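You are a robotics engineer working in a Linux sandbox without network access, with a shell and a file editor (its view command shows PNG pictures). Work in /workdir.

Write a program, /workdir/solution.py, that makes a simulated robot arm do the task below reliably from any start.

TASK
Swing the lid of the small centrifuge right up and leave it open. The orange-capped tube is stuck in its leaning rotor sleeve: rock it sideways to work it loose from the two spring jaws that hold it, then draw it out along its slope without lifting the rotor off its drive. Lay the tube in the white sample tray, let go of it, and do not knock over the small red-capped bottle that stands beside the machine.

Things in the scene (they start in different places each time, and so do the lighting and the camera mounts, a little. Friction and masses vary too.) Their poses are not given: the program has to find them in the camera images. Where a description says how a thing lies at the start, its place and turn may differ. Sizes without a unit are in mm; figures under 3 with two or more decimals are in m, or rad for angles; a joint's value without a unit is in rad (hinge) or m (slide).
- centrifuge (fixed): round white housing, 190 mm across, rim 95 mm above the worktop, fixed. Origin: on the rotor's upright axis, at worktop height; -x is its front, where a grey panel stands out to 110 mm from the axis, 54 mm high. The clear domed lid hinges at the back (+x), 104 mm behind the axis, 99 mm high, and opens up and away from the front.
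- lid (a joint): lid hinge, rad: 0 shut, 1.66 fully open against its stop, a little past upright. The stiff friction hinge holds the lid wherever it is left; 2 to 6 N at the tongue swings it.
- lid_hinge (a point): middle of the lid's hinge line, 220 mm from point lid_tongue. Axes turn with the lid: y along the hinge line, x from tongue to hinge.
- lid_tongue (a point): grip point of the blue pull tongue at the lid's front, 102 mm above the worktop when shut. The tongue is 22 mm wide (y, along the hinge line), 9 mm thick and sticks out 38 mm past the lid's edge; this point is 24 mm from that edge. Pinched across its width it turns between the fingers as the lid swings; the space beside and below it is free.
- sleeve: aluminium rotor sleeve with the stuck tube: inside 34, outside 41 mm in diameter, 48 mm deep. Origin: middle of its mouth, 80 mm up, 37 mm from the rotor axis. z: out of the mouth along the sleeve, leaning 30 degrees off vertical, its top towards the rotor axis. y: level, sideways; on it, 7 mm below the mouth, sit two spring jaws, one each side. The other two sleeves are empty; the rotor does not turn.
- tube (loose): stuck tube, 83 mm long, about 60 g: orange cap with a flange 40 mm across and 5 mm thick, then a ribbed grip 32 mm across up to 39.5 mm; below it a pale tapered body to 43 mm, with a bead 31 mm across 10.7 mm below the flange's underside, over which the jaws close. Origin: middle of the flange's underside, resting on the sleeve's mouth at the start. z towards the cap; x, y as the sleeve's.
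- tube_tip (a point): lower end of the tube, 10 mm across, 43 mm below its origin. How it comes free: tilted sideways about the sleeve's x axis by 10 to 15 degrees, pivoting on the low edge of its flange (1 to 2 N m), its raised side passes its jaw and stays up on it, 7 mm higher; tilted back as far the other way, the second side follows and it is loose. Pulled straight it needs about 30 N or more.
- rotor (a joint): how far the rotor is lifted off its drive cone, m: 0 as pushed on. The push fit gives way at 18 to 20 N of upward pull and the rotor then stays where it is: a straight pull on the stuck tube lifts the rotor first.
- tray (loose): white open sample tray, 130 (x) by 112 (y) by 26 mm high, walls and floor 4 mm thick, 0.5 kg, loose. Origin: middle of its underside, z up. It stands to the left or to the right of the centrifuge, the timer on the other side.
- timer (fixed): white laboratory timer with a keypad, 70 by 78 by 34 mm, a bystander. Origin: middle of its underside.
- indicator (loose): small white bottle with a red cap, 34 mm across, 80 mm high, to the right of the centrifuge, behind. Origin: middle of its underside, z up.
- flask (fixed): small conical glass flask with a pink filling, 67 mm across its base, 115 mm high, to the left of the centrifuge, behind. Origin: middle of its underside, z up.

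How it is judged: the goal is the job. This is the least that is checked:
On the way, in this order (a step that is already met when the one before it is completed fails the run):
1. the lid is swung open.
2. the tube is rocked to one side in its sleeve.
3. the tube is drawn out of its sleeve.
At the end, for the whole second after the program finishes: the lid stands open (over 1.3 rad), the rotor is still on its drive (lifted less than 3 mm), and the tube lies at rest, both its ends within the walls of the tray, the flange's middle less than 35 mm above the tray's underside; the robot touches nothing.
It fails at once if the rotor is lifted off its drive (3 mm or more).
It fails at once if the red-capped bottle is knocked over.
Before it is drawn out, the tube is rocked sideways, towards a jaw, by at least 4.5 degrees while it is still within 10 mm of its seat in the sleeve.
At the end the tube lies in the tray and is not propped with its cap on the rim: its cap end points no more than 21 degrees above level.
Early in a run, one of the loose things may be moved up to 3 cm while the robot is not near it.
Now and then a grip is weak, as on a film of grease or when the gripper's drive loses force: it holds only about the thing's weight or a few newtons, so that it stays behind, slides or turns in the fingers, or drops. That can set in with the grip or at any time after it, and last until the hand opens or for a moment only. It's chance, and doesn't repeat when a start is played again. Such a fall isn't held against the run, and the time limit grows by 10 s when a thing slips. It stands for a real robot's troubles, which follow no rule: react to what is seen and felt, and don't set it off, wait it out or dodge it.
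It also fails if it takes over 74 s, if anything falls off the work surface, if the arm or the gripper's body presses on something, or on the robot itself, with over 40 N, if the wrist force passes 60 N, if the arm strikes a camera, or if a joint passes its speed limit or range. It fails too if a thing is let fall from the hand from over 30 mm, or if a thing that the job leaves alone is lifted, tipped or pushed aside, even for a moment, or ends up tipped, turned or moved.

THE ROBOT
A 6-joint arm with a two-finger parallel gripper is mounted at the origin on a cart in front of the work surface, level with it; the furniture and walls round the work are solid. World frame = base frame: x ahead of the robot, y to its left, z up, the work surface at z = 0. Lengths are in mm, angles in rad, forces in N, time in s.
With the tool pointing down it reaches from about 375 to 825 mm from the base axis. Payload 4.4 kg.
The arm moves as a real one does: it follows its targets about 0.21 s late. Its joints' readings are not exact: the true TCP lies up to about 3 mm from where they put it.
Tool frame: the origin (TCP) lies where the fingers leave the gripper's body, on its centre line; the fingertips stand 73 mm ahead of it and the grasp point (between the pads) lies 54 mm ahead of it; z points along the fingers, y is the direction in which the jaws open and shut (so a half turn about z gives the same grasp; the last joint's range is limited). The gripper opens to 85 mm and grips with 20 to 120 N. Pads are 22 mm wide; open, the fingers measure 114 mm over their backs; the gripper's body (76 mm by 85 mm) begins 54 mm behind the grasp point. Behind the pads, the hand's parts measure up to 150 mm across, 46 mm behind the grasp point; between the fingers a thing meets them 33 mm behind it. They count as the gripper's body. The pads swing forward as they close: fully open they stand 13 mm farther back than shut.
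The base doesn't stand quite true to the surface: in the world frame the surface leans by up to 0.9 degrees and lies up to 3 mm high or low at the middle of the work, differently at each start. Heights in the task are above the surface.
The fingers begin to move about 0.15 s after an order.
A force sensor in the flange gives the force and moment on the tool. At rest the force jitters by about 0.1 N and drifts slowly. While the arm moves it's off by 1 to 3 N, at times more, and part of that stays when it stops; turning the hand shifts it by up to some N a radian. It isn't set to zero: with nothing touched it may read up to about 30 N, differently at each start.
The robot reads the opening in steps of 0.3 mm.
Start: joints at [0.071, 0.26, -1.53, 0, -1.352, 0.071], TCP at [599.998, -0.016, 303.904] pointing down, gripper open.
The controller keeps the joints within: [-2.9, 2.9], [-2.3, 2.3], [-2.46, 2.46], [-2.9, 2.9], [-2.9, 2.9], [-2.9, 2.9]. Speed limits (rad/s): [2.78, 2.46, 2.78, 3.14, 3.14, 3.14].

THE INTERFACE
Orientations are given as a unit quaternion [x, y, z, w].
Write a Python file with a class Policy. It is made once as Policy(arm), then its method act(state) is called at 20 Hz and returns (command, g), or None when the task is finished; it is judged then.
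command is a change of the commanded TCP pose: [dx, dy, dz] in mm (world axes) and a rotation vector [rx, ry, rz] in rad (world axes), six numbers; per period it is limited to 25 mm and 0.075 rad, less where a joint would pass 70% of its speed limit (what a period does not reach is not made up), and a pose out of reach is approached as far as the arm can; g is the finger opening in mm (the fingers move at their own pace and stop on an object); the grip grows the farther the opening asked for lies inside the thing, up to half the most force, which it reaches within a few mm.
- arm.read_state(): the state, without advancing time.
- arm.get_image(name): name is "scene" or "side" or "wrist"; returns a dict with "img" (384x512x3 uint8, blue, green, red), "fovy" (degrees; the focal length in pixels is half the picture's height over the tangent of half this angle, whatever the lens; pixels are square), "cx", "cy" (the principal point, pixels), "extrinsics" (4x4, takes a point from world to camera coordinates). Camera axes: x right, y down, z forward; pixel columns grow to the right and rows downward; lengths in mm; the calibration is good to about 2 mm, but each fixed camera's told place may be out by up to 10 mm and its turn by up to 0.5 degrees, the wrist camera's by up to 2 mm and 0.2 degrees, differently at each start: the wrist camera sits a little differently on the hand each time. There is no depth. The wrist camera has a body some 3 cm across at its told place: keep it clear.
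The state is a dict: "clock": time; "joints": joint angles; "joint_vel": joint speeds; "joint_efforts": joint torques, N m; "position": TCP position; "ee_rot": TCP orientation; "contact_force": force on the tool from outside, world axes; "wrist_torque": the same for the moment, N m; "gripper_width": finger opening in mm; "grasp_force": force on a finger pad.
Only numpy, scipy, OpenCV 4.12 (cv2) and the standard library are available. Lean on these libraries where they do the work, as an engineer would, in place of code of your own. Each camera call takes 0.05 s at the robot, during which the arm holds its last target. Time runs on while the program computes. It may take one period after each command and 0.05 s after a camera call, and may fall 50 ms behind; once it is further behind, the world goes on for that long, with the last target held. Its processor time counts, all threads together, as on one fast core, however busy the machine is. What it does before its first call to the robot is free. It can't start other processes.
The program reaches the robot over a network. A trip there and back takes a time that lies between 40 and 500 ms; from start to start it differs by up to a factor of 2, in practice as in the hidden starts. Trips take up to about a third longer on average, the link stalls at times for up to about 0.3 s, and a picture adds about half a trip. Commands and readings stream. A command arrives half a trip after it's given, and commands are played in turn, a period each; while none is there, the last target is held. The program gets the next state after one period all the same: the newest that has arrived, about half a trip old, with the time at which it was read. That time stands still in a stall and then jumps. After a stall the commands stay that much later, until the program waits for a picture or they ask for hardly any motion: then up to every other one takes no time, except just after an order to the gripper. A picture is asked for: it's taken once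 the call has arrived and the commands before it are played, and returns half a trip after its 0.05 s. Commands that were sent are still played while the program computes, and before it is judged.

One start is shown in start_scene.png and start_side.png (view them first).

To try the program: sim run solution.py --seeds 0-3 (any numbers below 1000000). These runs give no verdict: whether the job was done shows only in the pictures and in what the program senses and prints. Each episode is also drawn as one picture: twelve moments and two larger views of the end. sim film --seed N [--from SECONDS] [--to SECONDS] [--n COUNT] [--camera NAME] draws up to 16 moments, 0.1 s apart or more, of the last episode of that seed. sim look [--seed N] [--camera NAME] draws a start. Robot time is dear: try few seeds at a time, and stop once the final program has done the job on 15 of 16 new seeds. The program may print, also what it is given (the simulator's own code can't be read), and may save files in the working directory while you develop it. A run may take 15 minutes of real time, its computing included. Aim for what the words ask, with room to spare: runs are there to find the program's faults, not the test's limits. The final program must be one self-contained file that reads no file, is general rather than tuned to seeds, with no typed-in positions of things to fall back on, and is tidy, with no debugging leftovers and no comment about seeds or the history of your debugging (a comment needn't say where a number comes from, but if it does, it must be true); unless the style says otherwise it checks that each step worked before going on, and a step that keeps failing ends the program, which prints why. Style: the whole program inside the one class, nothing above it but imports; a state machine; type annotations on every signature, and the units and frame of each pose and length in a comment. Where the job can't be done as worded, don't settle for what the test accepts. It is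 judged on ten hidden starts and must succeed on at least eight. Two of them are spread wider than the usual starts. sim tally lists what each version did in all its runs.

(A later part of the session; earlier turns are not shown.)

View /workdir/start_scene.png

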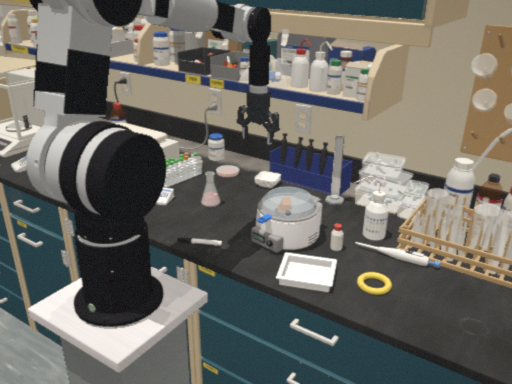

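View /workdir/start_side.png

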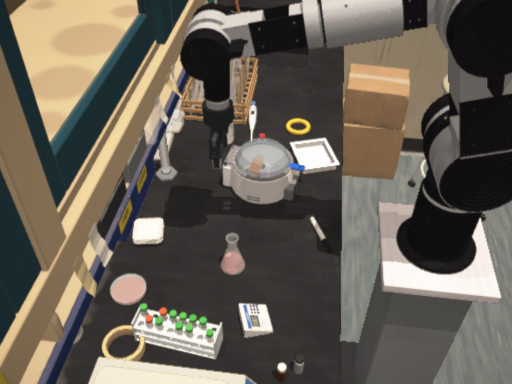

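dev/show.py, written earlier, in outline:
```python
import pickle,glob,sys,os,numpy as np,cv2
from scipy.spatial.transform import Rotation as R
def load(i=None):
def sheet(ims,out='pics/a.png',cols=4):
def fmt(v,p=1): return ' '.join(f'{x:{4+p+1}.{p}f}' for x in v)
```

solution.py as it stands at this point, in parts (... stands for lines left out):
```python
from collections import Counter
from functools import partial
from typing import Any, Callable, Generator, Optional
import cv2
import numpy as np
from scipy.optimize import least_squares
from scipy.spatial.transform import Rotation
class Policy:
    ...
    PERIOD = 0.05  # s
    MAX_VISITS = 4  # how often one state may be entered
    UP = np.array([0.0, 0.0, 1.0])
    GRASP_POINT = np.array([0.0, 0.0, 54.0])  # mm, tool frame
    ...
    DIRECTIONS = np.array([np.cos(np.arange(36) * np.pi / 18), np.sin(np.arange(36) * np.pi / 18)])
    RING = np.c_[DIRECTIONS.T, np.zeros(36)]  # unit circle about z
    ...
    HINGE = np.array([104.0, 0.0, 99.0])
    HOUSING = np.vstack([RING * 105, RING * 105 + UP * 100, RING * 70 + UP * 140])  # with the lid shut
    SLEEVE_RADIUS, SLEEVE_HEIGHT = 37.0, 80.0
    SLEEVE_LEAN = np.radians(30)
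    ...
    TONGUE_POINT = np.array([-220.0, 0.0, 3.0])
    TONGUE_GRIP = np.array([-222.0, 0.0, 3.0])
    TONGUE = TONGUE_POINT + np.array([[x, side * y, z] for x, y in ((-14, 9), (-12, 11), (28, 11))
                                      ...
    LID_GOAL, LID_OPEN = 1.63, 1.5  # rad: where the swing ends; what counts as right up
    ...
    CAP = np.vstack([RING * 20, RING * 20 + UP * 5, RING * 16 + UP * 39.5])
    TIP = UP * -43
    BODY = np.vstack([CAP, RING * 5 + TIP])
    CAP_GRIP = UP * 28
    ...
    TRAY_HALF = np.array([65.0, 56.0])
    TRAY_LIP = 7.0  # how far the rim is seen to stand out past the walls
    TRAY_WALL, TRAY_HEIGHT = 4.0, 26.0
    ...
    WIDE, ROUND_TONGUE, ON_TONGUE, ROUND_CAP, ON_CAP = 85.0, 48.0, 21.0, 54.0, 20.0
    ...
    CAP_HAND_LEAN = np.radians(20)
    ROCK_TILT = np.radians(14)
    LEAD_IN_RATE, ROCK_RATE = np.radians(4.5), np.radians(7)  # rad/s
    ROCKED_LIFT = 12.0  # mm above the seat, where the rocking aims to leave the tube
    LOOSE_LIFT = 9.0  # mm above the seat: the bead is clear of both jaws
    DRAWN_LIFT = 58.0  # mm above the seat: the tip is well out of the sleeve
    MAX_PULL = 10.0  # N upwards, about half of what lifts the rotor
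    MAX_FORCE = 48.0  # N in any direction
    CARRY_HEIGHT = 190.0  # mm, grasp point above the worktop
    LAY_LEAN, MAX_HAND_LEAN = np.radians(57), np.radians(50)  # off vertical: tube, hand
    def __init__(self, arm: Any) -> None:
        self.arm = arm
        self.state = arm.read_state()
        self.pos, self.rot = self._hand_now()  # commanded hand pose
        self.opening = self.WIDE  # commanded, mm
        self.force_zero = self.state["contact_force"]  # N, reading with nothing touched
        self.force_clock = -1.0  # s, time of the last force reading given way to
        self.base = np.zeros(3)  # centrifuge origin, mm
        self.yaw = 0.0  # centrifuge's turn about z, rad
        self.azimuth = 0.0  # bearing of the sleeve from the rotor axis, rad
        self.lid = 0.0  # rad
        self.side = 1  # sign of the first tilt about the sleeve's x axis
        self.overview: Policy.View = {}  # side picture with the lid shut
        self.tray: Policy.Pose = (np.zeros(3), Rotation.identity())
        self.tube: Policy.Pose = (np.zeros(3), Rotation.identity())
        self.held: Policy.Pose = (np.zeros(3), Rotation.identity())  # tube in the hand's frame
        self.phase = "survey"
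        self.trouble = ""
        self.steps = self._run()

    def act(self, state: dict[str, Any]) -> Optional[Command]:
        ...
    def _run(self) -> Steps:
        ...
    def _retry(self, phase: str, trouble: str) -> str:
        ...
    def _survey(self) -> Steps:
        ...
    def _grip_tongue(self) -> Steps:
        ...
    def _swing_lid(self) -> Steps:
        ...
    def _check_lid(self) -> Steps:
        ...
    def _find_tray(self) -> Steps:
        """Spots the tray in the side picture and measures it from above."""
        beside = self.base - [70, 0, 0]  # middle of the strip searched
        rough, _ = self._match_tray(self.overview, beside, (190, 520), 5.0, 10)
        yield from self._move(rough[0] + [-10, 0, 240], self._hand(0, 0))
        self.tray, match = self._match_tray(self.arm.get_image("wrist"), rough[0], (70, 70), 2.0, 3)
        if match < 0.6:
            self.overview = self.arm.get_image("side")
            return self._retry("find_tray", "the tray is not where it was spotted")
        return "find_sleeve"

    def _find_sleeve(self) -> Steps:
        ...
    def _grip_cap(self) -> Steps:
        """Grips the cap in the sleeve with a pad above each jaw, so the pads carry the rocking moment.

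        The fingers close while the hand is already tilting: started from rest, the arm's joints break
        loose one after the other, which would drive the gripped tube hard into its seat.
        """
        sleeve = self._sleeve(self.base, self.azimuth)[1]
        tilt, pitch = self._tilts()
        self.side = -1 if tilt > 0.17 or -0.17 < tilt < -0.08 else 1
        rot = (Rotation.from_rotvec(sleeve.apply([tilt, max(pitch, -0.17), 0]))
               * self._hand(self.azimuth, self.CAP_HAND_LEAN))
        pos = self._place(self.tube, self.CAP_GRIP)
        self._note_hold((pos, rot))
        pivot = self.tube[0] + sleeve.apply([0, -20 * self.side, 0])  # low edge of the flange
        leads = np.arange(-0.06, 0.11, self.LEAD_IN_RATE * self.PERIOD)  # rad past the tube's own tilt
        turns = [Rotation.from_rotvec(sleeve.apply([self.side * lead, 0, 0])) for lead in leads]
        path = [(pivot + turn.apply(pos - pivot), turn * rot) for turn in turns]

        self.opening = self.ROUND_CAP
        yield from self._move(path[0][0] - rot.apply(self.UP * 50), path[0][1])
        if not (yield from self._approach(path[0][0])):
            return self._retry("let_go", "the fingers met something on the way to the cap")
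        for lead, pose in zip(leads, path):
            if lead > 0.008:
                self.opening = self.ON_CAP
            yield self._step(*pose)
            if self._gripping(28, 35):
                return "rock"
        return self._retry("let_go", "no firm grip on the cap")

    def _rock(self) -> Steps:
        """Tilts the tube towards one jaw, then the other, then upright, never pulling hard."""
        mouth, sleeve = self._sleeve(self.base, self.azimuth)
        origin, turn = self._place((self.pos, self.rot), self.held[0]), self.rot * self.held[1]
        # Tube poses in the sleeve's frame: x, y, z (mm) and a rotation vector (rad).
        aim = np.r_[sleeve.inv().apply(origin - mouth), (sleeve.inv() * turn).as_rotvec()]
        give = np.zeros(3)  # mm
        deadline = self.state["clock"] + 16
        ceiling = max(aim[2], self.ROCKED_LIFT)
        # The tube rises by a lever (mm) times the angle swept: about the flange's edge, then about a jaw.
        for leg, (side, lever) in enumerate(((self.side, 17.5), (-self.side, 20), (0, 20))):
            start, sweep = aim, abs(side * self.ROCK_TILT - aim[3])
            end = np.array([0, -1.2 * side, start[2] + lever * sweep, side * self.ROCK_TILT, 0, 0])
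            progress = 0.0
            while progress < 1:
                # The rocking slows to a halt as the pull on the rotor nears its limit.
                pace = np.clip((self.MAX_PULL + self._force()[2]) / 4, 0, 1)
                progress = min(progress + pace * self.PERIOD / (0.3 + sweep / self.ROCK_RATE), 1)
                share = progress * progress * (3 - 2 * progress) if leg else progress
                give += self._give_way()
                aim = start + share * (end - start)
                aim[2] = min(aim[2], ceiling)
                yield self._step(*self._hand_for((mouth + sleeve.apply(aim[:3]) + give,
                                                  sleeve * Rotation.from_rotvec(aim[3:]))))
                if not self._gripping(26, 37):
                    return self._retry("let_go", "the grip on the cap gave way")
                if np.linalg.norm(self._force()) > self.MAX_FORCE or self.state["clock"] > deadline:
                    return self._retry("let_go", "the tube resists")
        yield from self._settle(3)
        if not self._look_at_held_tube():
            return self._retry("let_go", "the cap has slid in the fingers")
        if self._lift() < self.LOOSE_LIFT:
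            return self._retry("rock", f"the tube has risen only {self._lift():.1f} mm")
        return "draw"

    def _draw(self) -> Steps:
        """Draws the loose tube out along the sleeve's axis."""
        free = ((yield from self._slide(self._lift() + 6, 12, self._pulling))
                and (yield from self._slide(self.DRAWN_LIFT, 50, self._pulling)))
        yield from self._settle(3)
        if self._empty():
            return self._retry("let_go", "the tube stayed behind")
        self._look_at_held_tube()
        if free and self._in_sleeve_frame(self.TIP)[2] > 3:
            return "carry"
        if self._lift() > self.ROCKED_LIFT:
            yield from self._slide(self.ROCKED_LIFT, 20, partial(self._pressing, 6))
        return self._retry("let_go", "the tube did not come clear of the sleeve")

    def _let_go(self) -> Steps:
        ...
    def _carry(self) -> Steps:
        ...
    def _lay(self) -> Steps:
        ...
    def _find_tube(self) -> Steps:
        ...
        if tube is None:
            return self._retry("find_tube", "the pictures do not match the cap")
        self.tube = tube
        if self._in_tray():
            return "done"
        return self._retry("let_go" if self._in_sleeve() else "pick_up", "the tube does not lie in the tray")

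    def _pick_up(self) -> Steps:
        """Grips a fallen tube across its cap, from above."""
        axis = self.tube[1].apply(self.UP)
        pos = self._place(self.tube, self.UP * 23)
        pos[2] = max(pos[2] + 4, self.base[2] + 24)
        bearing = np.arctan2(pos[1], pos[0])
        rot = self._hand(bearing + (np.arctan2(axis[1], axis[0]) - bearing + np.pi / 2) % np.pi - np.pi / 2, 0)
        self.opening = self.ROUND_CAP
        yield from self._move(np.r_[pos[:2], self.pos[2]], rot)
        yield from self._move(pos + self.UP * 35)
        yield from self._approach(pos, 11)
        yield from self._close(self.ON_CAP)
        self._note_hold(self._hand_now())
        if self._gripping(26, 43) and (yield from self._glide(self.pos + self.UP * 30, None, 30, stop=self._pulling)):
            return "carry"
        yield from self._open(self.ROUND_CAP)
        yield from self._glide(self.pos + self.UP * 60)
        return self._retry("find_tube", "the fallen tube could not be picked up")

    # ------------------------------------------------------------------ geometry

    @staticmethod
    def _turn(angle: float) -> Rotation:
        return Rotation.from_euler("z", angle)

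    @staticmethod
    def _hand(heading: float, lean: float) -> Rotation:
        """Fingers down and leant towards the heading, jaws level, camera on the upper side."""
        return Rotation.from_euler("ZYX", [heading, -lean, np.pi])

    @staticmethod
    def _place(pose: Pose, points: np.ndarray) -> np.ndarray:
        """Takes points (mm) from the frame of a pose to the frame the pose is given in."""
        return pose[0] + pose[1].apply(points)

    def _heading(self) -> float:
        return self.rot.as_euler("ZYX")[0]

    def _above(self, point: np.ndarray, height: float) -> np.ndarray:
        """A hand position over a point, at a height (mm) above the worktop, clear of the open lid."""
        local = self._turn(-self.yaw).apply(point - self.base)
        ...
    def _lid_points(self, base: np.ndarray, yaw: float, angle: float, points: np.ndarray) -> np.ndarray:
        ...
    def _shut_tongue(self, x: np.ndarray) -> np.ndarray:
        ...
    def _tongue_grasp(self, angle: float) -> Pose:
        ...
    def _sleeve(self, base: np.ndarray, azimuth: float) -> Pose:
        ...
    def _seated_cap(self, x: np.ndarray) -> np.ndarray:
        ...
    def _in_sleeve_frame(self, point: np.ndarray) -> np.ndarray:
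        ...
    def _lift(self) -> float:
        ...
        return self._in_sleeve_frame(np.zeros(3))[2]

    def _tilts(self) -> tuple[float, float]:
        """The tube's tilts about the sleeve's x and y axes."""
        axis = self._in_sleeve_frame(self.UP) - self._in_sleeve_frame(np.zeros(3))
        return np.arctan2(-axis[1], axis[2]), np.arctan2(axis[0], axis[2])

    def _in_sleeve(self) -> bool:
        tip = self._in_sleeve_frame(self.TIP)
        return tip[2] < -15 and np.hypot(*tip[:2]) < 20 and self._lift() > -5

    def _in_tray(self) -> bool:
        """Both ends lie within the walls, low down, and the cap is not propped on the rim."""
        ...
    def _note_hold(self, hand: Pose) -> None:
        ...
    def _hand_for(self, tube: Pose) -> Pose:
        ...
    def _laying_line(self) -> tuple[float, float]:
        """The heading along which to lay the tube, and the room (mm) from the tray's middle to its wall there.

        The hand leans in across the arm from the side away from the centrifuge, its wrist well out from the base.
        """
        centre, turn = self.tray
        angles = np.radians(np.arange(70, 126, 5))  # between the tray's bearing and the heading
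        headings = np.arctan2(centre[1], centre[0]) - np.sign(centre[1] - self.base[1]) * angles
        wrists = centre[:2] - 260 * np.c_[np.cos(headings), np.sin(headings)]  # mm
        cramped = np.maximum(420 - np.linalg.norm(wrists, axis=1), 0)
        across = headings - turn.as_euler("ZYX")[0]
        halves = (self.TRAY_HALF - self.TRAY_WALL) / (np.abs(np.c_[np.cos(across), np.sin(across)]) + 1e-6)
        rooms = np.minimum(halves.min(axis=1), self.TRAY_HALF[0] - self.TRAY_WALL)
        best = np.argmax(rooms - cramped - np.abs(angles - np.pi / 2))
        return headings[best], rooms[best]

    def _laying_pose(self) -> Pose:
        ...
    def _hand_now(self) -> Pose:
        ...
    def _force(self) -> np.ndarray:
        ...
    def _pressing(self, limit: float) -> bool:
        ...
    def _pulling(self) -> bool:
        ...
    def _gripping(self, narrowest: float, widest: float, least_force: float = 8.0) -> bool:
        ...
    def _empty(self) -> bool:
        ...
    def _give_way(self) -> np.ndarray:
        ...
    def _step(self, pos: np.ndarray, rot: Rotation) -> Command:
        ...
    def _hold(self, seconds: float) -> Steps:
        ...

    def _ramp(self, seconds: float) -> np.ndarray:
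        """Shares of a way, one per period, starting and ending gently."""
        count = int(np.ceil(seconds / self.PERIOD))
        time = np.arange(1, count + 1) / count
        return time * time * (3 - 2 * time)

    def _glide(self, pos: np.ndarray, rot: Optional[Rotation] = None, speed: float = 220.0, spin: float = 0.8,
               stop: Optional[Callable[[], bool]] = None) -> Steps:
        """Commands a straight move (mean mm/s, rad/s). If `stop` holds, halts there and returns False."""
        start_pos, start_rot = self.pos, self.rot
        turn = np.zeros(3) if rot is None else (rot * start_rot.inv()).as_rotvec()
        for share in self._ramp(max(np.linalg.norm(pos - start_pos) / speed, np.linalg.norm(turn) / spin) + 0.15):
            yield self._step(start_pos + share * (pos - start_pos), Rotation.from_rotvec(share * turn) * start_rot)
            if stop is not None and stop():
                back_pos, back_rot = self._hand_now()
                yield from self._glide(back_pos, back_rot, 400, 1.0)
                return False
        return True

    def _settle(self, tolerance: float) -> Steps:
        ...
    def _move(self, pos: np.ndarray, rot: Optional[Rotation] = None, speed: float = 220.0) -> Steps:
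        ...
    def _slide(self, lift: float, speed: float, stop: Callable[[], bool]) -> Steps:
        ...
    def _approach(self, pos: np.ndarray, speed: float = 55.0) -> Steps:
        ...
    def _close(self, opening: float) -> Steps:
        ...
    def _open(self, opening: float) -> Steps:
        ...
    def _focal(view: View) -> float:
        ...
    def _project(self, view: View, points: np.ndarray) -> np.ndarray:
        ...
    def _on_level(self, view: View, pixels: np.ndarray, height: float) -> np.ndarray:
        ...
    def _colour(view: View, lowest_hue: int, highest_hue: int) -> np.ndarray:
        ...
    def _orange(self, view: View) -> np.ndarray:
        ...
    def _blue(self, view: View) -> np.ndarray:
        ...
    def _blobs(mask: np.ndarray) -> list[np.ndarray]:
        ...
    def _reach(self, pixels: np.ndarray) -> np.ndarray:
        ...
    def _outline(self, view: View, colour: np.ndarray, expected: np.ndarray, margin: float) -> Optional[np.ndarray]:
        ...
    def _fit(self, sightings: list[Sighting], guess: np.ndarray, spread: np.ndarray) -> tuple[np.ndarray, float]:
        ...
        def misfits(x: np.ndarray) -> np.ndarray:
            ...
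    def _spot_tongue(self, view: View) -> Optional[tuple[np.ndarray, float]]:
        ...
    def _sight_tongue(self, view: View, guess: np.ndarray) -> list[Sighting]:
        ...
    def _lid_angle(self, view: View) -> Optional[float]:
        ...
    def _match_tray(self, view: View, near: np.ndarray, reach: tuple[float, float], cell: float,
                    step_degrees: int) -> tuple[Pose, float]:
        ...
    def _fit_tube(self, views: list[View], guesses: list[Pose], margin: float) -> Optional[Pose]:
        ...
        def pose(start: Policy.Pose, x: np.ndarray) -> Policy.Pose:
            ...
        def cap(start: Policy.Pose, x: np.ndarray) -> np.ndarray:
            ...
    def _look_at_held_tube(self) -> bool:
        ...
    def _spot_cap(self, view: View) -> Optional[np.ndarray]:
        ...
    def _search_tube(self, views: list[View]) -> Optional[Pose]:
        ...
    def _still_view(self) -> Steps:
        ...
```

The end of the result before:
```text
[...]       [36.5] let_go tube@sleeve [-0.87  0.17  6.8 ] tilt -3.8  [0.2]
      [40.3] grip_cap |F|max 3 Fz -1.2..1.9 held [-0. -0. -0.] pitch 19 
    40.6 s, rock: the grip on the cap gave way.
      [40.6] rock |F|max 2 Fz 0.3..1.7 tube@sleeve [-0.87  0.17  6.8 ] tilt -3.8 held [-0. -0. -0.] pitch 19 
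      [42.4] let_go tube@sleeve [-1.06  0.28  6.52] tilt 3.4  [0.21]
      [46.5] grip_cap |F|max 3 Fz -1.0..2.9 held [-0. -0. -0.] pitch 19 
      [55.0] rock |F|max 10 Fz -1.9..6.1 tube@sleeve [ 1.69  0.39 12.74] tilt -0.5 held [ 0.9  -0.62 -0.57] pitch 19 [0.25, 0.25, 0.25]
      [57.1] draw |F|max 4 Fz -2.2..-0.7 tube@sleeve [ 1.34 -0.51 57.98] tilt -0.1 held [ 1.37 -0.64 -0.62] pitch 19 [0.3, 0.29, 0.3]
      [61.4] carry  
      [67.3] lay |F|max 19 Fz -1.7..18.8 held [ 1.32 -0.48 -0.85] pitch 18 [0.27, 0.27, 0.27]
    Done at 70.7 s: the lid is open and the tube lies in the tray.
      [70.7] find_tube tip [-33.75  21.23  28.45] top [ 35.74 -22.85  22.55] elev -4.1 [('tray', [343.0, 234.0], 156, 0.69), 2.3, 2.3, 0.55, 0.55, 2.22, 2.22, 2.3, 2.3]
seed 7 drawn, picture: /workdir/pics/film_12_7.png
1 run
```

```bash
cd /workdir; cat > dev/tt.py <<'E'
import sys; sys.path.insert(0,'dev'); sys.path.insert(0,'.')
from show import *
from solution import Policy
ims,log,_,ex=load(sys.argv[1]); P=Policy.__new__(Policy); log=[l[:5] for l in log]
I=[i for i,l in enumerate(log) if float(sys.argv[2])<=l[0]['clock']<=float(sys.argv[3])]
org,fr=P._sleeve(ex['base'],ex['azimuth']) if len(sys.argv)<6 else (ex['base'],R.from_euler('z',ex['yaw']))
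table(log,I[0],I[-1]+1,int(sys.argv[4]),fr,org)
E
python3 dev/tt.py 217490832 32.4 33.8 1; python3 dev/tt.py 217646607 40.0 41 1;  python3 dev/tt.py 217367367 54 60 6 w; python3 - <<'E'
import sys; sys.path.insert(0,'dev')
from show import *
a=load('217367367')[0]; b=load('217646607')[0]
sheet([a[3],a[10],a[12],a[13],b[4],b[8],b[9],b[-2]])
E
```

View /workdir/pics/a.png

View /workdir/pics/film_10_5.png

```text
32.42 cmd   -3.2   -9.4   35.5   0.0 | err    1.4   -1.3    0.5 rot    1.4   -0.1    0.1 | F    0.3   -0.1   -0.3 M    0.00    0.00    0.00 | w 54.1 g 0 grip_cap
32.47 cmd   -3.2   -9.3   35.6  -0.2 | err    1.1   -1.1    0.2 rot    1.2   -0.1    0.0 | F    0.4    0.2   -0.2 M    0.01    0.01   -0.01 | w 54.1 g 0 grip_cap
32.52 cmd   -3.2   -9.2   35.7  -0.4 | err    0.8   -0.9   -0.2 rot    1.0   -0.1    0.0 | F    0.5    0.1   -0.4 M    0.02   -0.00    0.00 | w 54.1 g 0 grip_cap
32.56 cmd   -3.2   -9.1   35.8  -0.7 | err    0.6   -0.7   -0.5 rot    0.8   -0.1   -0.0 | F    0.4   -0.1   -0.6 M    0.02   -0.00    0.01 | w 54.1 g 0 grip_cap
32.62 cmd   -3.2   -9.0   35.9  -0.9 | err    0.4   -0.6   -0.7 rot    0.6   -0.1   -0.0 | F    0.2    0.4   -0.3 M    0.02    0.03   -0.01 | w 54.1 g 0 grip_cap
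32.67 cmd   -3.2   -8.9   36.0  -1.1 | err    0.3   -0.5   -0.8 rot    0.4   -0.1   -0.1 | F   -0.0   -0.4   -0.7 M    0.01    0.02    0.01 | w 50.5 g 0 grip_cap
32.72 cmd   -3.2   -8.8   36.1  -1.3 | err    0.3   -0.6   -0.8 rot    0.1   -0.1   -0.1 | F   -0.2   -0.1   -0.4 M    0.01    0.02   -0.00 | w 43.1 g 0 grip_cap
32.76 cmd   -3.2   -8.7   36.2  -1.6 | err    0.4   -0.6   -0.7 rot   -0.1   -0.1   -0.1 | F   -0.0   -0.1   -0.4 M    0.01    0.01    0.01 | w 37.1 g 0 grip_cap
32.82 cmd   -3.1   -8.5   36.4  -1.9 | err    0.6   -0.8   -0.5 rot   -0.3   -0.1   -0.0 | F    0.8   -0.2   -0.2 M    0.15    0.03    0.03 | w 30.6 g 59 rock
32.86 cmd   -3.1   -8.3   36.5  -2.2 | err    0.6   -0.9   -0.5 rot   -0.5   -0.1   -0.0 | F   -0.1    1.8   -1.8 M    0.36    0.17    0.04 | w 30.6 g 59 rock
32.92 cmd   -3.1   -8.1   36.6  -2.6 | err    0.7   -0.9   -0.4 rot   -0.8   -0.1   -0.0 | F   -0.8    2.1   -2.8 M    0.41    0.22    0.03 | w 30.6 g 59 rock
32.96 cmd   -3.0   -7.9   36.8  -2.9 | err    0.7   -0.9   -0.5 rot   -1.0   -0.1   -0.0 | F   -1.2    1.9   -2.3 M    0.43    0.20    0.03 | w 30.6 g 59 rock
33.01 cmd   -3.0   -7.7   36.9  -3.2 | err    0.7   -1.0   -0.6 rot   -1.2   -0.1   -0.1 | F   -1.0    2.3   -2.2 M    0.52    0.21    0.02 | w 30.6 g 59 rock
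33.06 cmd   -3.0   -7.5   37.0  -3.5 | err    0.6   -1.0   -0.7 rot   -1.5   -0.1   -0.1 | F   -1.5    2.4   -1.3 M    0.58    0.27    0.03 | w 30.6 g 59 rock
33.12 cmd   -2.9   -7.4   37.2  -3.9 | err    0.7   -1.0   -0.9 rot   -1.8   -0.1   -0.1 | F   -1.4    2.2   -0.7 M    0.59    0.37    0.05 | w 30.6 g 59 rock
33.17 cmd   -2.9   -7.2   37.3  -4.2 | err    0.9   -0.8   -1.0 rot   -2.1   -0.1   -0.2 | F   -0.2    3.1    3.7 M    1.06    0.09   -0.04 | w 30.6 g 60 rock
33.22 cmd   -2.9   -7.0   37.5  -4.5 | err    1.2   -0.7   -1.0 rot   -2.4   -0.1   -0.2 | F    0.0    4.6    0.2 M    1.11    0.02   -0.07 | w 31.4 g 24 rock
33.27 cmd   -2.9   -7.0   37.5  -4.5 | err    1.6   -0.7   -0.9 rot   -2.7   -0.1   -0.2 | F    0.6    2.3   -0.2 M    0.61   -0.03   -0.05 | w 31.9 g 6 let_go
33.32 cmd   -2.9   -7.0   37.5  -4.5 | err    1.4   -0.8   -0.5 rot   -3.1    0.0   -0.2 | F    0.3    1.8   -0.1 M    0.49   -0.02   -0.04 | w 32.2 g 5 let_go
33.37 cmd   -2.9   -7.0   37.5  -4.5 | err    1.3   -0.8   -0.1 rot   -3.4    0.1   -0.1 | F    0.1    0.9   -0.1 M    0.44   -0.01   -0.02 | w 32.5 g 5 let_go
33.42 cmd   -2.9   -7.0   37.5  -4.5 | err    1.3   -0.8    0.2 rot   -3.8    0.2   -0.1 | F   -0.0    0.6   -0.2 M    0.36   -0.03   -0.02 | w 32.5 g 5 let_go
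33.46 cmd   -2.9   -7.0   37.5  -4.5 | err    1.4   -0.5    0.5 rot   -4.0    0.2   -0.1 | F    1.1    0.1    0.4 M    0.32   -0.18   -0.04 | w 30.3 g 59 let_go
33.52 cmd   -2.9   -7.0   37.5  -4.5 | err    1.5   -0.1    0.9 rot   -4.2    0.3   -0.1 | F    0.8   -0.5   -0.4 M    0.03   -0.00    0.00 | w 34.1 g 0 let_go
33.57 cmd   -2.9   -7.0   37.5  -4.5 | err    1.5   -0.2    1.2 rot   -4.4    0.3   -0.0 | F    0.4   -0.2   -0.4 M    0.02    0.01   -0.00 | w 41.2 g 0 let_go
33.61 cmd   -2.9   -7.0   37.5  -4.5 | err    1.5   -0.3    1.3 rot   -4.5    0.3   -0.0 | F    0.2   -0.5   -0.1 M    0.02    0.02   -0.01 | w 47.5 g 0 let_go
33.66 cmd   -2.9   -7.0   37.5  -4.5 | err    1.4   -0.5    1.3 rot   -4.5    0.3   -0.0 | F   -0.0    0.1   -0.1 M    0.05    0.02   -0.02 | w 54.9 g 0 let_go
33.72 cmd   -2.6   -7.4   39.6  -4.5 | err    1.1   -0.3   -0.9 rot   -4.6    0.3   -0.0 | F    0.1    0.2    0.3 M    0.04    0.03   -0.02 | w 63.1 g 0 let_go
33.77 cmd   -2.0   -8.5   45.2  -4.5 | err    0.5    0.6   -6.5 rot   -4.6    0.3   -0.0 | F    0.4    0.1   -0.5 M    0.04    0.02   -0.02 | w 63.9 g 0 let_go
40.02 cmd  -10.0    1.3   33.7   0.0 | err    1.1    0.3   -0.0 rot   -1.6   -0.1   -0.0 | F    0.2   -0.3   -0.1 M    0.00    0.00    0.00 | w 54.1 g 0 grip_cap
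40.05 cmd  -10.0    1.2   33.8   0.2 | err    1.0    0.3   -0.0 rot   -1.4   -0.1   -0.0 | F    0.5   -0.6   -0.2 M   -0.01   -0.01   -0.00 | w 54.1 g 0 grip_cap
40.11 cmd  -10.0    1.1   33.9   0.4 | err    0.9    0.4   -0.0 rot   -1.1   -0.1   -0.0 | F   -0.0   -0.9   -0.7 M   -0.02    0.01   -0.01 | w 53.5 g 0 grip_cap
40.15 cmd  -10.0    1.0   34.0   0.7 | err    0.8    0.4   -0.1 rot   -0.9   -0.1   -0.0 | F    0.4   -0.4   -1.0 M   -0.02    0.00   -0.01 | w 48.0 g 0 grip_cap
40.21 cmd  -10.0    0.9   34.0   0.9 | err    0.7    0.5   -0.1 rot   -0.7   -0.1   -0.0 | F    0.9   -0.4   -0.6 M   -0.02   -0.00   -0.00 | w 39.6 g 0 grip_cap
40.26 cmd  -10.0    0.8   34.1   1.1 | err    0.6    0.5   -0.1 rot   -0.4   -0.1   -0.0 | F    0.9   -2.1    0.6 M   -0.40   -0.07   -0.02 | w 31.9 g 2 grip_cap
40.32 cmd   -9.8    0.6   34.3   1.4 | err    0.4    0.4   -0.2 rot   -0.2   -0.1   -0.0 | F    0.3   -0.9    0.7 M   -0.13   -0.08    0.02 | w 30.6 g 59 rock
40.36 cmd   -9.6    0.4   34.4   1.7 | err    0.2    0.5   -0.2 rot    0.0   -0.1   -0.0 | F    0.1   -0.9    0.2 M   -0.13   -0.06    0.01 | w 30.6 g 59 rock
40.41 cmd   -9.4    0.2   34.6   2.0 | err    0.0    0.6   -0.3 rot    0.2   -0.1   -0.0 | F    0.2   -1.2   -0.1 M   -0.13   -0.06   -0.00 | w 30.6 g 59 rock
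40.46 cmd   -9.2    0.1   34.7   2.3 | err   -0.2    0.7   -0.4 rot    0.5   -0.1   -0.0 | F   -0.3   -0.8   -0.2 M   -0.17    0.01    0.00 | w 30.6 g 59 rock
40.51 cmd   -9.0   -0.1   34.9   2.6 | err   -0.5    0.8   -0.5 rot    0.7   -0.0    0.0 | F   -0.2   -0.9   -0.6 M   -0.10   -0.05    0.01 | w 31.1 g 32 rock
40.56 cmd   -9.0   -0.1   34.9   2.6 | err   -0.8    0.8   -0.3 rot    1.0    0.1    0.2 | F    0.4   -0.5   -1.6 M   -0.03   -0.05    0.01 | w 31.7 g 6 let_go
40.60 cmd   -9.0   -0.1   34.9   2.6 | err   -1.3    0.6   -0.1 rot    1.2    0.3    0.1 | F   -0.2   -0.2   -1.6 M   -0.03   -0.01    0.02 | w 31.9 g 2 let_go
40.66 cmd   -9.0   -0.1   34.9   2.6 | err   -2.2   -0.2    0.6 rot    1.4    0.6   -0.0 | F   -0.2    0.1   -0.7 M    0.01    0.00    0.02 | w 31.9 g 1 let_go
40.70 cmd   -9.0   -0.1   34.9   2.6 | err   -2.5   -0.8    1.1 rot    1.6    0.8   -0.1 | F    0.1   -0.3   -0.3 M    0.04    0.01    0.02 | w 31.9 g 1 let_go
40.76 cmd   -9.0   -0.1   34.9   2.6 | err   -2.3   -1.5    1.4 rot    1.9    1.2   -0.0 | F   -0.7   -0.3   -1.1 M    0.05    0.03    0.03 | w 31.9 g 1 let_go
40.81 cmd   -9.0   -0.1   34.9   2.6 | err   -1.6   -1.9    1.4 rot    2.1    1.4    0.0 | F    0.2    0.1   -1.0 M    0.04    0.00    0.02 | w 31.9 g 0 let_go
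40.86 cmd   -9.0   -0.1   34.9   2.6 | err   -0.8   -2.0    1.1 rot    2.3    1.5    0.1 | F    0.0   -1.1   -0.9 M   -0.06   -0.01    0.03 | w 39.0 g 0 let_go
40.91 cmd   -9.0   -0.1   34.9   2.6 | err   -0.3   -1.7    0.7 rot    2.4    1.6    0.2 | F   -0.6   -0.9   -0.7 M   -0.04   -0.01    0.04 | w 46.4 g 0 let_go
40.96 cmd   -9.0   -0.1   34.9   2.6 | err   -0.1   -1.1    0.4 rot    2.5    1.7    0.2 | F    0.2   -1.0   -0.6 M   -0.04   -0.00    0.02 | w 53.8 g 0 let_go
54.00 cmd -167.3  -73.9  162.0   0.0 | err   -8.4   -7.0   -4.3 rot    0.0    0.5   18.6 | F    0.3    0.1    0.2 M    0.00    0.00    0.00 | w 54.1 g 0 pick_up
54.33 cmd -165.2  -71.5  162.0   0.0 | err   -8.0   -6.6   -4.4 rot   -0.1    0.6    4.1 | F    0.0    0.4    1.2 M    0.03    0.00   -0.08 | w 54.1 g 0 pick_up
54.62 cmd -164.0  -70.0  162.0   0.0 | err   -6.7   -6.3   -2.9 rot   -0.1    0.4   -4.1 | F    0.8   -0.3   -0.4 M   -0.02    0.01   -0.14 | w 54.1 g 0 pick_up
54.84 cmd -163.8  -69.7  162.0   0.0 | err   -5.9   -5.0   -3.1 rot   -0.2    0.5  -12.3 | F    0.4    0.3    0.4 M    0.01    0.00   -0.17 | w 54.1 g 0 pick_up
55.23 cmd -163.8  -69.7  162.0   0.0 | err   -3.8   -3.0   -2.9 rot   -0.2    0.4  -21.1 | F    1.0   -0.2   -0.3 M   -0.05    0.01   -0.23 | w 54.1 g 0 pick_up
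55.52 cmd -163.8  -69.7  148.1   0.0 | err   -0.1   -0.3   14.1 rot   -0.0    0.0  -22.1 | F    0.5   -0.7    0.0 M   -0.04    0.02   -0.23 | w 54.1 g 0 pick_up
55.83 cmd -163.8  -69.7   82.3   0.0 | err    7.8    1.6   73.0 rot    0.4   -1.0  -22.1 | F    1.3   -0.3    2.0 M    0.02   -0.03   -0.23 | w 54.1 g 0 pick_up
56.12 cmd -163.8  -69.7   59.0   0.0 | err    5.3    1.2   34.8 rot    0.1   -0.4  -22.2 | F    0.9   -0.9   -0.3 M   -0.05   -0.00   -0.26 | w 54.1 g 0 pick_up
56.42 cmd -163.8  -69.7   59.0   0.0 | err    0.4   -0.2    1.5 rot   -0.2    0.2  -22.1 | F    1.3   -0.1    0.9 M    0.02   -0.06   -0.23 | w 54.1 g 0 pick_up
56.73 cmd -163.8  -69.7   58.2   0.0 | err    1.1   -0.1    2.2 rot   -0.0   -0.1  -22.1 | F    1.2   -0.6    0.6 M   -0.03   -0.03   -0.25 | w 54.1 g 0 pick_up
57.02 cmd -163.8  -69.7   56.0   0.0 | err    1.1   -0.0    4.0 rot   -0.0   -0.2  -22.1 | F    1.1   -0.3    0.1 M   -0.00   -0.03   -0.25 | w 54.1 g 0 pick_up
57.33 cmd -163.8  -69.7   52.8   0.0 | err    1.9    0.1    6.4 rot    0.0   -0.3  -22.1 | F    0.8   -0.3    0.4 M    0.00   -0.01   -0.23 | w 54.1 g 0 pick_up
57.62 cmd -163.8  -69.7   48.7   0.0 | err    0.2   -0.2    4.9 rot   -0.1   -0.0  -22.1 | F    1.4    0.2    0.7 M    0.03   -0.04   -0.23 | w 54.1 g 0 pick_up
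57.92 cmd -163.8  -69.7   44.2   0.0 | err    0.4   -0.2    5.8 rot   -0.1   -0.1  -22.1 | F    0.9   -0.5    0.4 M   -0.01   -0.02   -0.23 | w 54.1 g 0 pick_up
58.22 cmd -163.8  -69.7   39.5   0.0 | err    0.3   -0.2    6.1 rot   -0.1   -0.0  -22.1 | F    0.6   -0.4    0.5 M    0.01   -0.01   -0.23 | w 54.1 g 0 pick_up
58.52 cmd -163.8  -69.7   35.0   0.0 | err    0.3   -0.2    5.9 rot   -0.1   -0.0  -22.1 | F    1.0   -0.3   -0.4 M   -0.00   -0.00   -0.24 | w 54.1 g 0 pick_up
58.83 cmd -163.8  -69.7   30.8   0.0 | err    0.3   -0.2    5.4 rot   -0.1   -0.0  -22.1 | F    0.4   -0.7    1.5 M   -0.00   -0.01   -0.23 | w 54.1 g 0 pick_up
59.12 cmd -163.8  -69.7   27.4   0.0 | err    0.3   -0.2    4.6 rot   -0.1   -0.0  -22.1 | F    1.0   -0.2    1.0 M    0.00   -0.01   -0.22 | w 54.1 g 0 pick_up
59.42 cmd -163.8  -69.7   25.1   0.0 | err    0.2   -0.2    3.6 rot   -0.1   -0.0  -22.1 | F    1.2   -0.6    0.5 M   -0.02   -0.02   -0.24 | w 54.1 g 0 pick_up
59.73 cmd -163.5  -69.7   25.5  -0.0 | err    0.3   -0.1    1.1 rot   -0.1   -0.1  -22.1 | F   -7.7   -1.4   34.5 M    0.45   -0.57   -0.13 | w 54.1 g 0 pick_up
```

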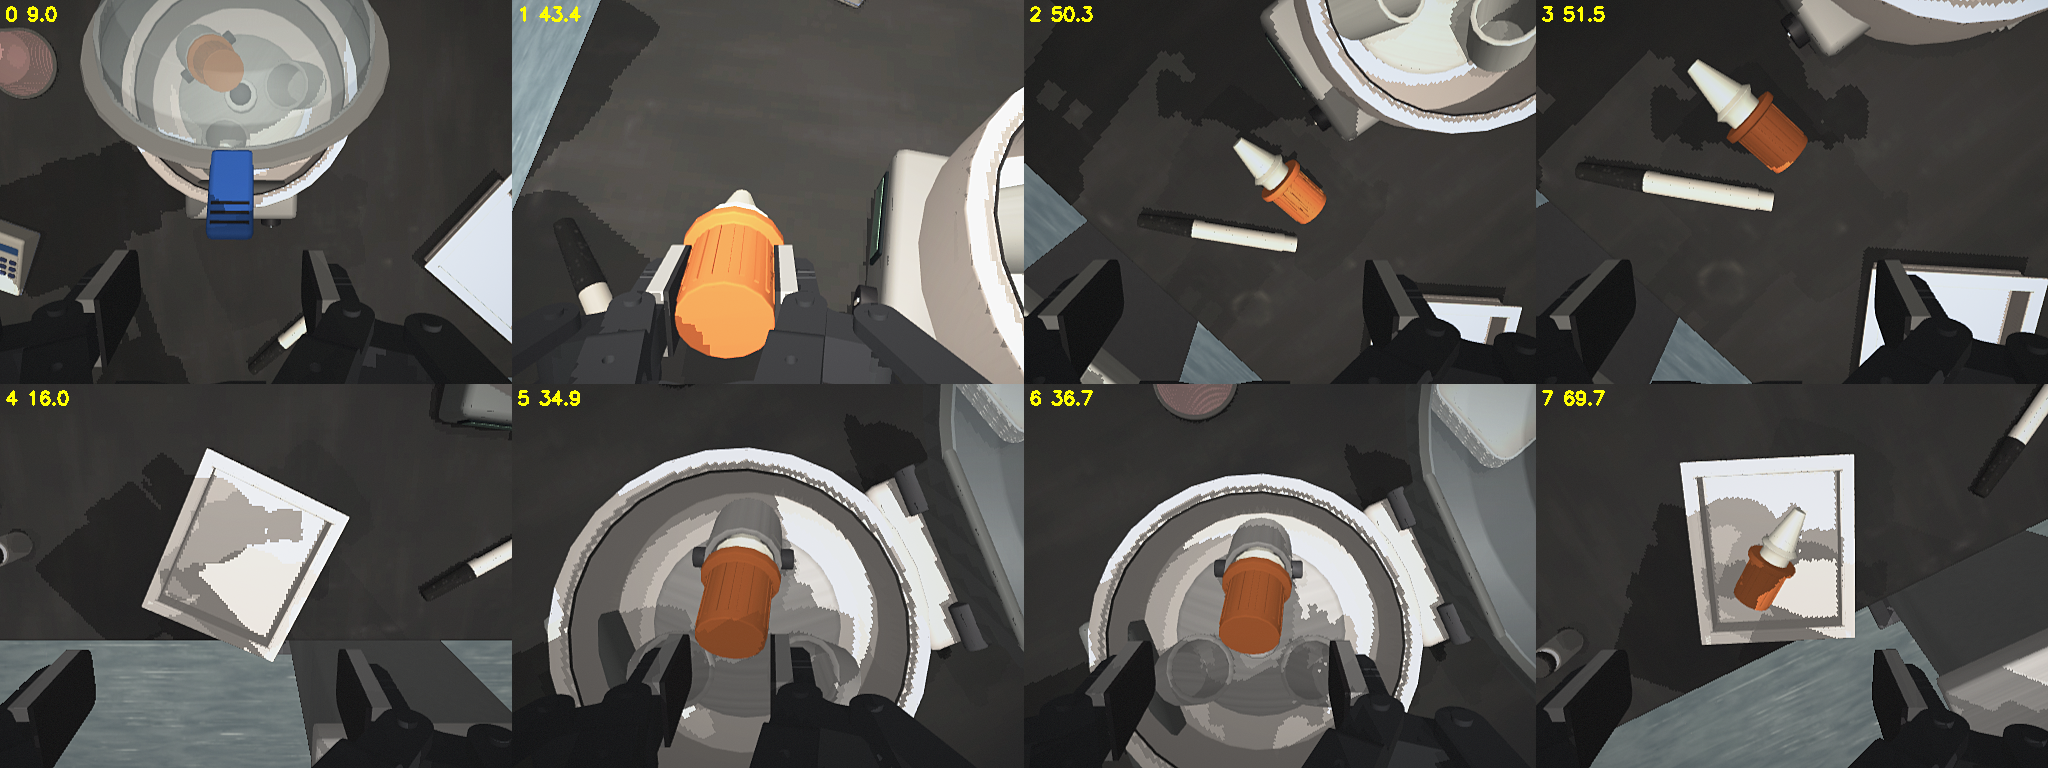

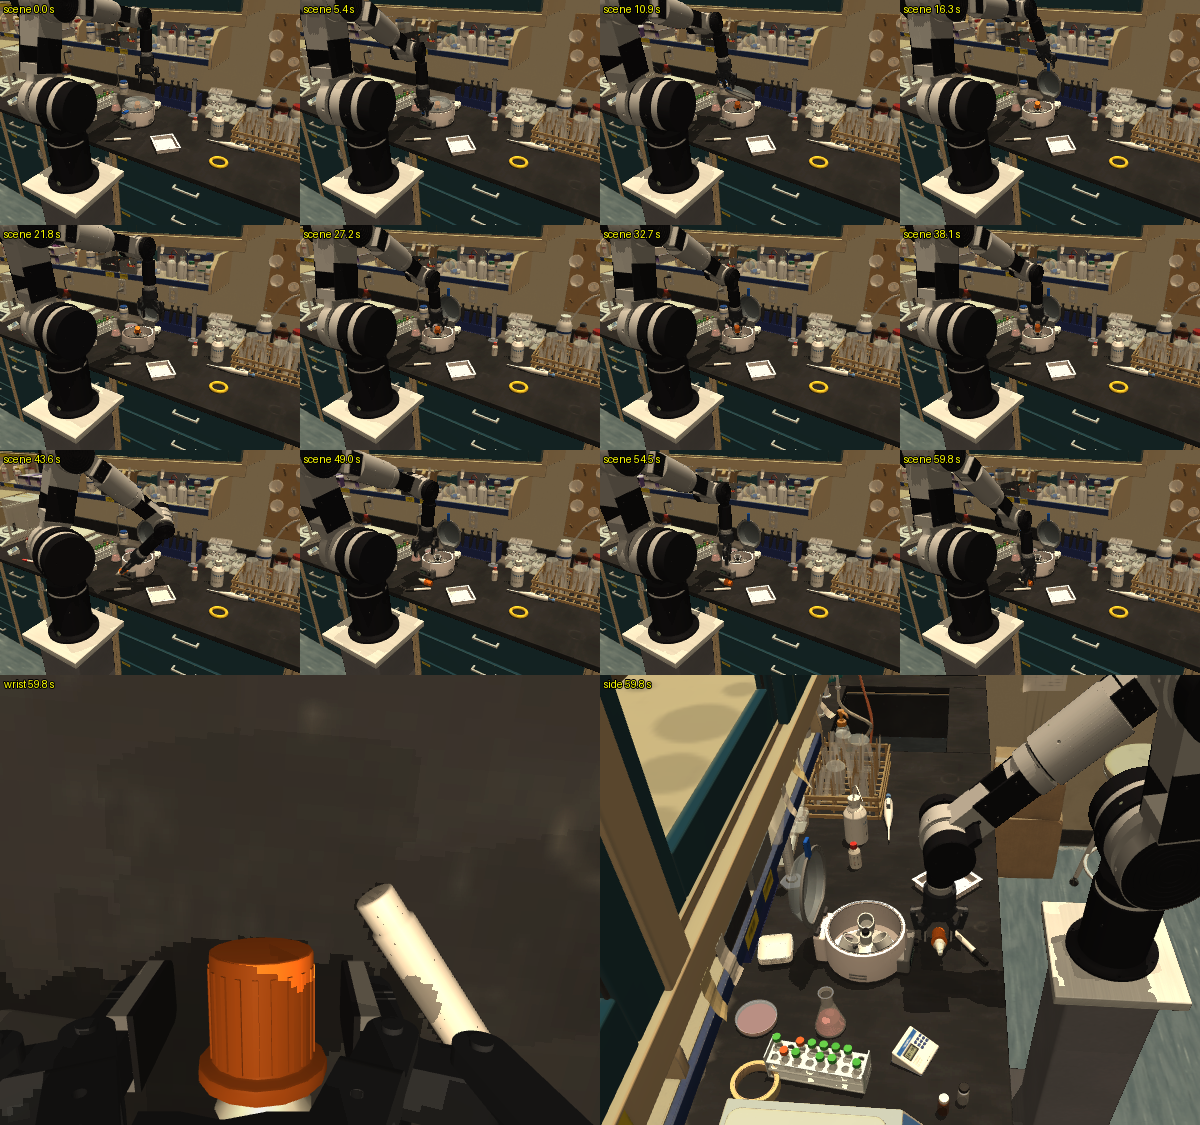

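```bash
cd /workdir; python3 - <<'E'
s=open('solution.py').read()
def rep(a,b):
    global s
    assert s.count(a)==1,(a,s.count(a)); s=s.replace(a,b)
a=s.index("    def _rock"); b=s.index("    def _draw")
s=s[:a]+'''    def _rock(self) -> Steps:
        """Tilts the tube towards one jaw, then the other, then upright, never pulling hard."""
        mouth, sleeve = self._sleeve(self.base, self.azimuth)
        origin, turn = self._place((self.pos, self.rot), self.held[0]), self.rot * self.held[1]
        # Tube poses in the sleeve's frame: x, y, z (mm) and a rotation vector (rad).
        aim = np.r_[sleeve.inv().apply(origin - mouth), (sleeve.inv() * turn).as_rotvec()]
        ceiling = max(aim[2], self.ROCKED_LIFT)  # mm
        give = np.zeros(3)  # mm
        deadline = self.state["clock"] + 16
        for leg, side in enumerate(self.sides):
            start, sweep = aim, abs(side * self.ROCK_TILT - aim[3])
            lever = 17.5 if start[2] < 3 else 20.0  # mm of rise per rad, off the seat and on a jaw
            height = start[2] + lever * sweep if side else ceiling
            end = np.array([0, -1.2 * side, height, side * self.ROCK_TILT, 0, 0])
            seconds = 0.3 + max(sweep / self.ROCK_RATE, (height - start[2]) / 2.5)
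            progress = 0.0
            while progress < 1:
                # The rocking slows to a halt as the pull on the rotor nears its limit.
                pace = np.clip((self.MAX_PULL + self._force()[2]) / 4, 0, 1)
                progress = min(progress + pace * self.PERIOD / seconds, 1)
                aim = start + (self._ease(progress) if leg else progress) * (end - start)
                aim[2] = min(aim[2], ceiling)
                give += self._give_way()
                yield self._step(*self._hand_for((mouth + sleeve.apply(aim[:3]) + give,
                                                  sleeve * Rotation.from_rotvec(aim[3:]))))
                if not self._gripping(26, 37):
                    return self._retry("let_go", "the grip on the cap gave way")
                if np.linalg.norm(self._force()) > self.MAX_FORCE or self.state["clock"] > deadline:
                    self.loosened = False
                    return self._retry("let_go", "the tube resists")
        yield from self._settle(3)
        in_place = self._look_at_held_tube()
        self.loosened = in_place and self._lift() > self.LOOSE_LIFT
        if not self.loosened:
            return self._retry("let_go", "the tube has not risen with the hand")
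        return "draw"

'''+s[b:]
rep("        self.side = -1 if tilt > 0.17 or -0.17 < tilt < -0.08 else 1\n","        self.sides = self._rocks_needed()\n        side = self.sides[0] or -np.copysign(1, tilt)\n")
rep("-20 * self.side","-20 * side"); rep("[self.side * lead","[side * lead")
rep("        self.side = 1  # sign of the first tilt about the sleeve's x axis\n","        self.sides: list[int] = []  # signs of the tilts still to make about the sleeve's x axis\n        self.loosened = False\n")
rep('''    def _in_sleeve(self) -> bool:''','''    def _rocks_needed(self) -> list[int]:
        """Signs of the tilts that free the tube from how it sits now; 0 is upright."""
        tilt = self._tilts()[0]
        side = -1 if tilt < -0.08 else 1
        if self.loosened and self._lift() > 5:
            return [0]
        if abs(tilt) > 0.2 and self._lift() > 4:  # one side is up on its jaw
            return [-side, 0]
        return [side, -side, 0]

    def _in_sleeve(self) -> bool:''')
a=s.index("    def _ramp"); b=s.index("    def _glide")
s=s[:a]+'''    @staticmethod
    def _ease(time: float) -> float:
        """The share of a way covered in a share of the time, starting and ending gently."""
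        return time * time * (3 - 2 * time)

    def _ramp(self, seconds: float) -> list[float]:
        """Shares of a way, one per period."""
        count = int(np.ceil(seconds / self.PERIOD))
        return [self._ease((index + 1) / count) for index in range(count)]

'''+s[b:]
a=s.index("    def _pick_up"); b=s.index("        yield from self._close(self.ON_CAP)\n        self._note_hold(self._hand_now())")
s=s[:a]+'''    def _pick_up(self) -> Steps:
        """Grips a fallen tube across its cap from above, leaning away from the housing if that is near."""
        axis, cap = self.tube[1].apply(self.UP), self._place(self.tube, self.UP * 23)
        # Of the two headings along the tube, take the one nearer to this, which the last joint can reach.
        easy = np.arctan2(cap[1], cap[0]) - 0.7 * np.sign(self.tray[0][1] - self.base[1])
        rot = self._hand(easy + (np.arctan2(axis[1], axis[0]) - easy + np.pi / 2) % np.pi - np.pi / 2, 0)
        outward = rot.inv().apply((cap - self.base) * [1, 1, 0])  # mm, tool frame
        if 100 < np.linalg.norm(outward) < 215:
            rot = rot * Rotation.from_euler("x", 0.35 * np.clip(outward[1] / 80, -1, 1))
        back = -rot.apply(self.UP)
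        self.opening = self.ROUND_CAP - 6
        yield from self._move(cap + back * 110, rot)
        yield from self._move(cap + back * 40)
        yield from self._approach(cap + back * 9, 10)
'''+s[b:]
rep("        best = np.argmax(rooms - cramped - np.abs(angles - np.pi / 2))","        too_far = np.abs(headings - self.azimuth) > 2.9  # the hand would turn the wrong way round\n        best = np.argmax(rooms - cramped - 1000 * too_far - np.abs(angles - np.pi / 2))")
rep("self.base - [70, 0, 0]","self.base - [100, 0, 0]"); rep("(190, 520)","(210, 520)")
rep('''        if self._lift() > self.ROCKED_LIFT:
''','''        self.loosened = free
        if self._lift() > self.ROCKED_LIFT:
''')
open('solution.py','w').write(s)
E
run(){ (cat solution.py dev/wrap.txt; echo "FAULTS=$2"; cat dev/inj.txt) > dev/try_$1.py; sim run dev/try_$1.py --seeds $1; }
run 5 "['miss']"; run 8 "['draw']"; run 9 "['rock','drop']"
```

```text
seed 5: stopped at 62.28 s: the force at the wrist passed 60 N (62.28 s, 0.5 s of it while the program computed)
  peaks (forces smoothed over 0.04 s; joint_speed as a share of its limit): {'wrist_N': 62.45, 'joint_speed': 0.58}
  printed:
    log 217915651
      [2.5] survey [583.19  61.56  -5.77] yaw -4.9 az 35.6 [0.39, 0.51]
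      [5.2] grip_tongue  
    8.0 s, swing_lid: the lid resists.
      [8.0] swing_lid |F|max 45 Fz -21.6..8.9  
    9.3 s, check_lid: the lid stands at only 0.91 rad.
      [9.3] check_lid lid 0.91 
      [12.4] grip_tongue  
      [15.7] swing_lid |F|max 32 Fz 3.7..24.5  
      [18.1] check_lid lid 1.60 [('tray', [428.0, -218.0], 50, 0.97)]
      [20.2] find_tray  [('tray', [398.0, -200.0], 45, 0.95)]
      [24.2] find_sleeve [583.94  62.12  -5.38] yaw -4.9 az 38.0 [0.84]
      [27.7] grip_cap |F|max 4 Fz -0.7..2.7 held [-0. -0. -0.] pitch 10 
      [36.7] rock |F|max 21 Fz -4.5..19.1 tube@sleeve [ 1.05  0.35 12.88] tilt -0.3 held [-0.86  0.27  0.63] pitch 12 [0.39, 0.38, 0.39]
      [38.9] draw |F|max 2 Fz -1.6..0.2 tube@sleeve [ 0.92 -0.24 57.32] tilt -0.1 held [-0.93  0.23  1.1 ] pitch 13 [0.32, 0.32, 0.32]
      [41.4] carry  
      [47.5] lay |F|max 14 Fz -2.1..13.7 held [-2.79 -0.59  2.46] pitch 12 [0.45, 0.45, 0.45]
    51.0 s, find_tube: the tube does not lie in the tray.
      [51.0] find_tube tip [205.7  190.51  28.49] top [152.89 127.96  18.21] elev -7.2 [('tray', [358.0, -240.0], 138, 0.09), 2.07, 2.07, 2.28, 2.29, 2.11, 2.12, 0.48, 0.48]
seed 5 drawn, picture: /workdir/pics/film_13_5.png
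1 run
seed 8: ran (65.48 s, 0.37 s of it while the program computed)
  peaks (forces smoothed over 0.04 s; joint_speed as a share of its limit): {'wrist_N': 28.98, 'joint_speed': 0.44}
  printed:
    log 218056037
      [2.6] survey [549.76  44.26  -4.21] yaw 6.3 az 58.0 [0.52, 0.65]
      [5.3] grip_tongue  
      [11.0] swing_lid |F|max 31 Fz -24.5..12.0  
      [13.6] check_lid lid 1.62 [('tray', [460.0, 269.0], 40, 0.99)]
      [15.3] find_tray  [('tray', [478.0, 299.0], 42, 0.92)]
      [19.1] find_sleeve [548.97  44.04  -7.34] yaw 6.3 az 59.2 [0.32]
      [22.8] grip_cap |F|max 3 Fz -1.3..1.2 held [-0. -0. -0.] pitch 10 
    23.1 s, rock: the grip on the cap gave way.
      [23.1] rock |F|max 18 Fz -1.8..15.9 tube@sleeve [0. 0. 0.] tilt 0.0 held [-0. -0. -0.] pitch 10 
      [24.9] let_go tube@sleeve [0.63 0.04 1.51] tilt 0.4  [0.18]
      [28.7] grip_cap |F|max 2 Fz -0.6..1.1 held [0. 0. 0.] pitch 10 
      [37.6] rock |F|max 24 Fz -3.4..17.5 tube@sleeve [ 1.55  0.69 12.34] tilt -1.2 held [-1.92 -1.02  2.34] pitch 14 [0.29, 0.3, 0.29]
       INJECT draw
    39.7 s, draw: the tube did not come clear of the sleeve.
      [39.7] draw |F|max 1 Fz -1.0..0.9 tube@sleeve [-0.29 -0.03  8.95] tilt -3.2 held [ 0.33 -2.78 53.97] pitch 31 [0.24, 0.79, 2.15]
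      [41.3] let_go tube@sleeve [-0.3  -0.06  7.76] tilt -3.6  [0.24]
      [45.1] grip_cap |F|max 2 Fz -1.1..1.0 held [-0. -0. -0.] pitch 20 
      [47.3] rock |F|max 4 Fz -1.6..3.0 tube@sleeve [0.91 0.81 9.55] tilt -0.3 held [ 1.9  -1.    2.05] pitch 20 [0.25, 0.25, 0.26]
      [49.5] draw |F|max 5 Fz -0.9..0.6 tube@sleeve [ 0.1  -0.49 55.31] tilt -0.2 held [ 1.58 -0.86  5.23] pitch 21 [0.31, 0.31, 0.3]
      [54.1] carry  
      [60.2] lay |F|max 14 Fz -1.9..14.1 held [ 1.35 -0.16  6.04] pitch 20 [0.22, 0.22, 0.22]
    Done at 63.8 s: the lid is open and the tube lies in the tray.
      [63.8] find_tube tip [-22.98 -28.12  27.3 ] top [23.17 39.62 17.99] elev -6.5 [('tray', [480.0, 301.0], 42, 0.84), 2.37, 2.38, 0.52, 0.52, 2.33, 2.34, 2.25, 2.25]
seed 8 drawn, picture: /workdir/pics/film_14_8.png
1 run
seed 9: stopped at 38.90 s: the arm or the gripper's body pressed on something with over 40 N (arm wrist1 on glazed_cabinet_c14) (38.9 s, 0.2 s of it while the program computed)
  peaks (forces smoothed over 0.04 s; joint_speed as a share of its limit): {'wrist_N': 28.87, 'joint_speed': 0.41}
  printed:
    log 218206302
      [2.5] survey [585.74 -29.1   -7.03] yaw 6.1 az 73.1 [0.52, 0.51]
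      [5.2] grip_tongue  
      [10.8] swing_lid |F|max 30 Fz -23.8..10.5  
      [13.3] check_lid lid 1.64 [('tray', [416.0, -254.0], 70, 0.93)]
      [15.1] find_tray  [('tray', [424.0, -262.0], 162, 0.96)]
      [19.0] find_sleeve [587.45 -28.28  -6.97] yaw 6.1 az 76.0 [0.65]
      [22.7] grip_cap |F|max 3 Fz -1.2..1.3 held [-0. -0.  0.] pitch 10 
    23.1 s, rock: the grip on the cap gave way.
      [23.1] rock |F|max 25 Fz -2.6..23.7 tube@sleeve [0. 0. 0.] tilt -0.0 held [-0. -0.  0.] pitch 10 
      [24.8] let_go tube@sleeve [-0.07  0.28 -0.59] tilt 0.4  [0.18]
      [28.5] grip_cap |F|max 2 Fz -1.3..1.5 held [-0. -0.  0.] pitch 10 
    28.8 s, rock: the grip on the cap gave way.
      [28.8] rock |F|max 15 Fz -2.4..14.3 tube@sleeve [-0.07  0.28 -0.59] tilt 0.4 held [-0. -0.  0.] pitch 10 
      [30.5] let_go tube@sleeve [0.26 0.18 0.3 ] tilt 0.5  [0.22]
      [34.2] grip_cap |F|max 2 Fz -1.3..0.9 held [-0. -0.  0.] pitch 10 
       INJECT rock
    36.3 s, rock: the grip on the cap gave way.
      [36.3] rock |F|max 13 Fz -1.2..11.6 tube@sleeve [0.26 0.18 0.3 ] tilt 0.5 held [-0. -0.  0.] pitch 10 
      [38.3] let_go tube@sleeve [-0.89 -1.58  8.19] tilt 17.1  [0.16]
seed 9 drawn, picture: /workdir/pics/film_15_9.png
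1 run
```

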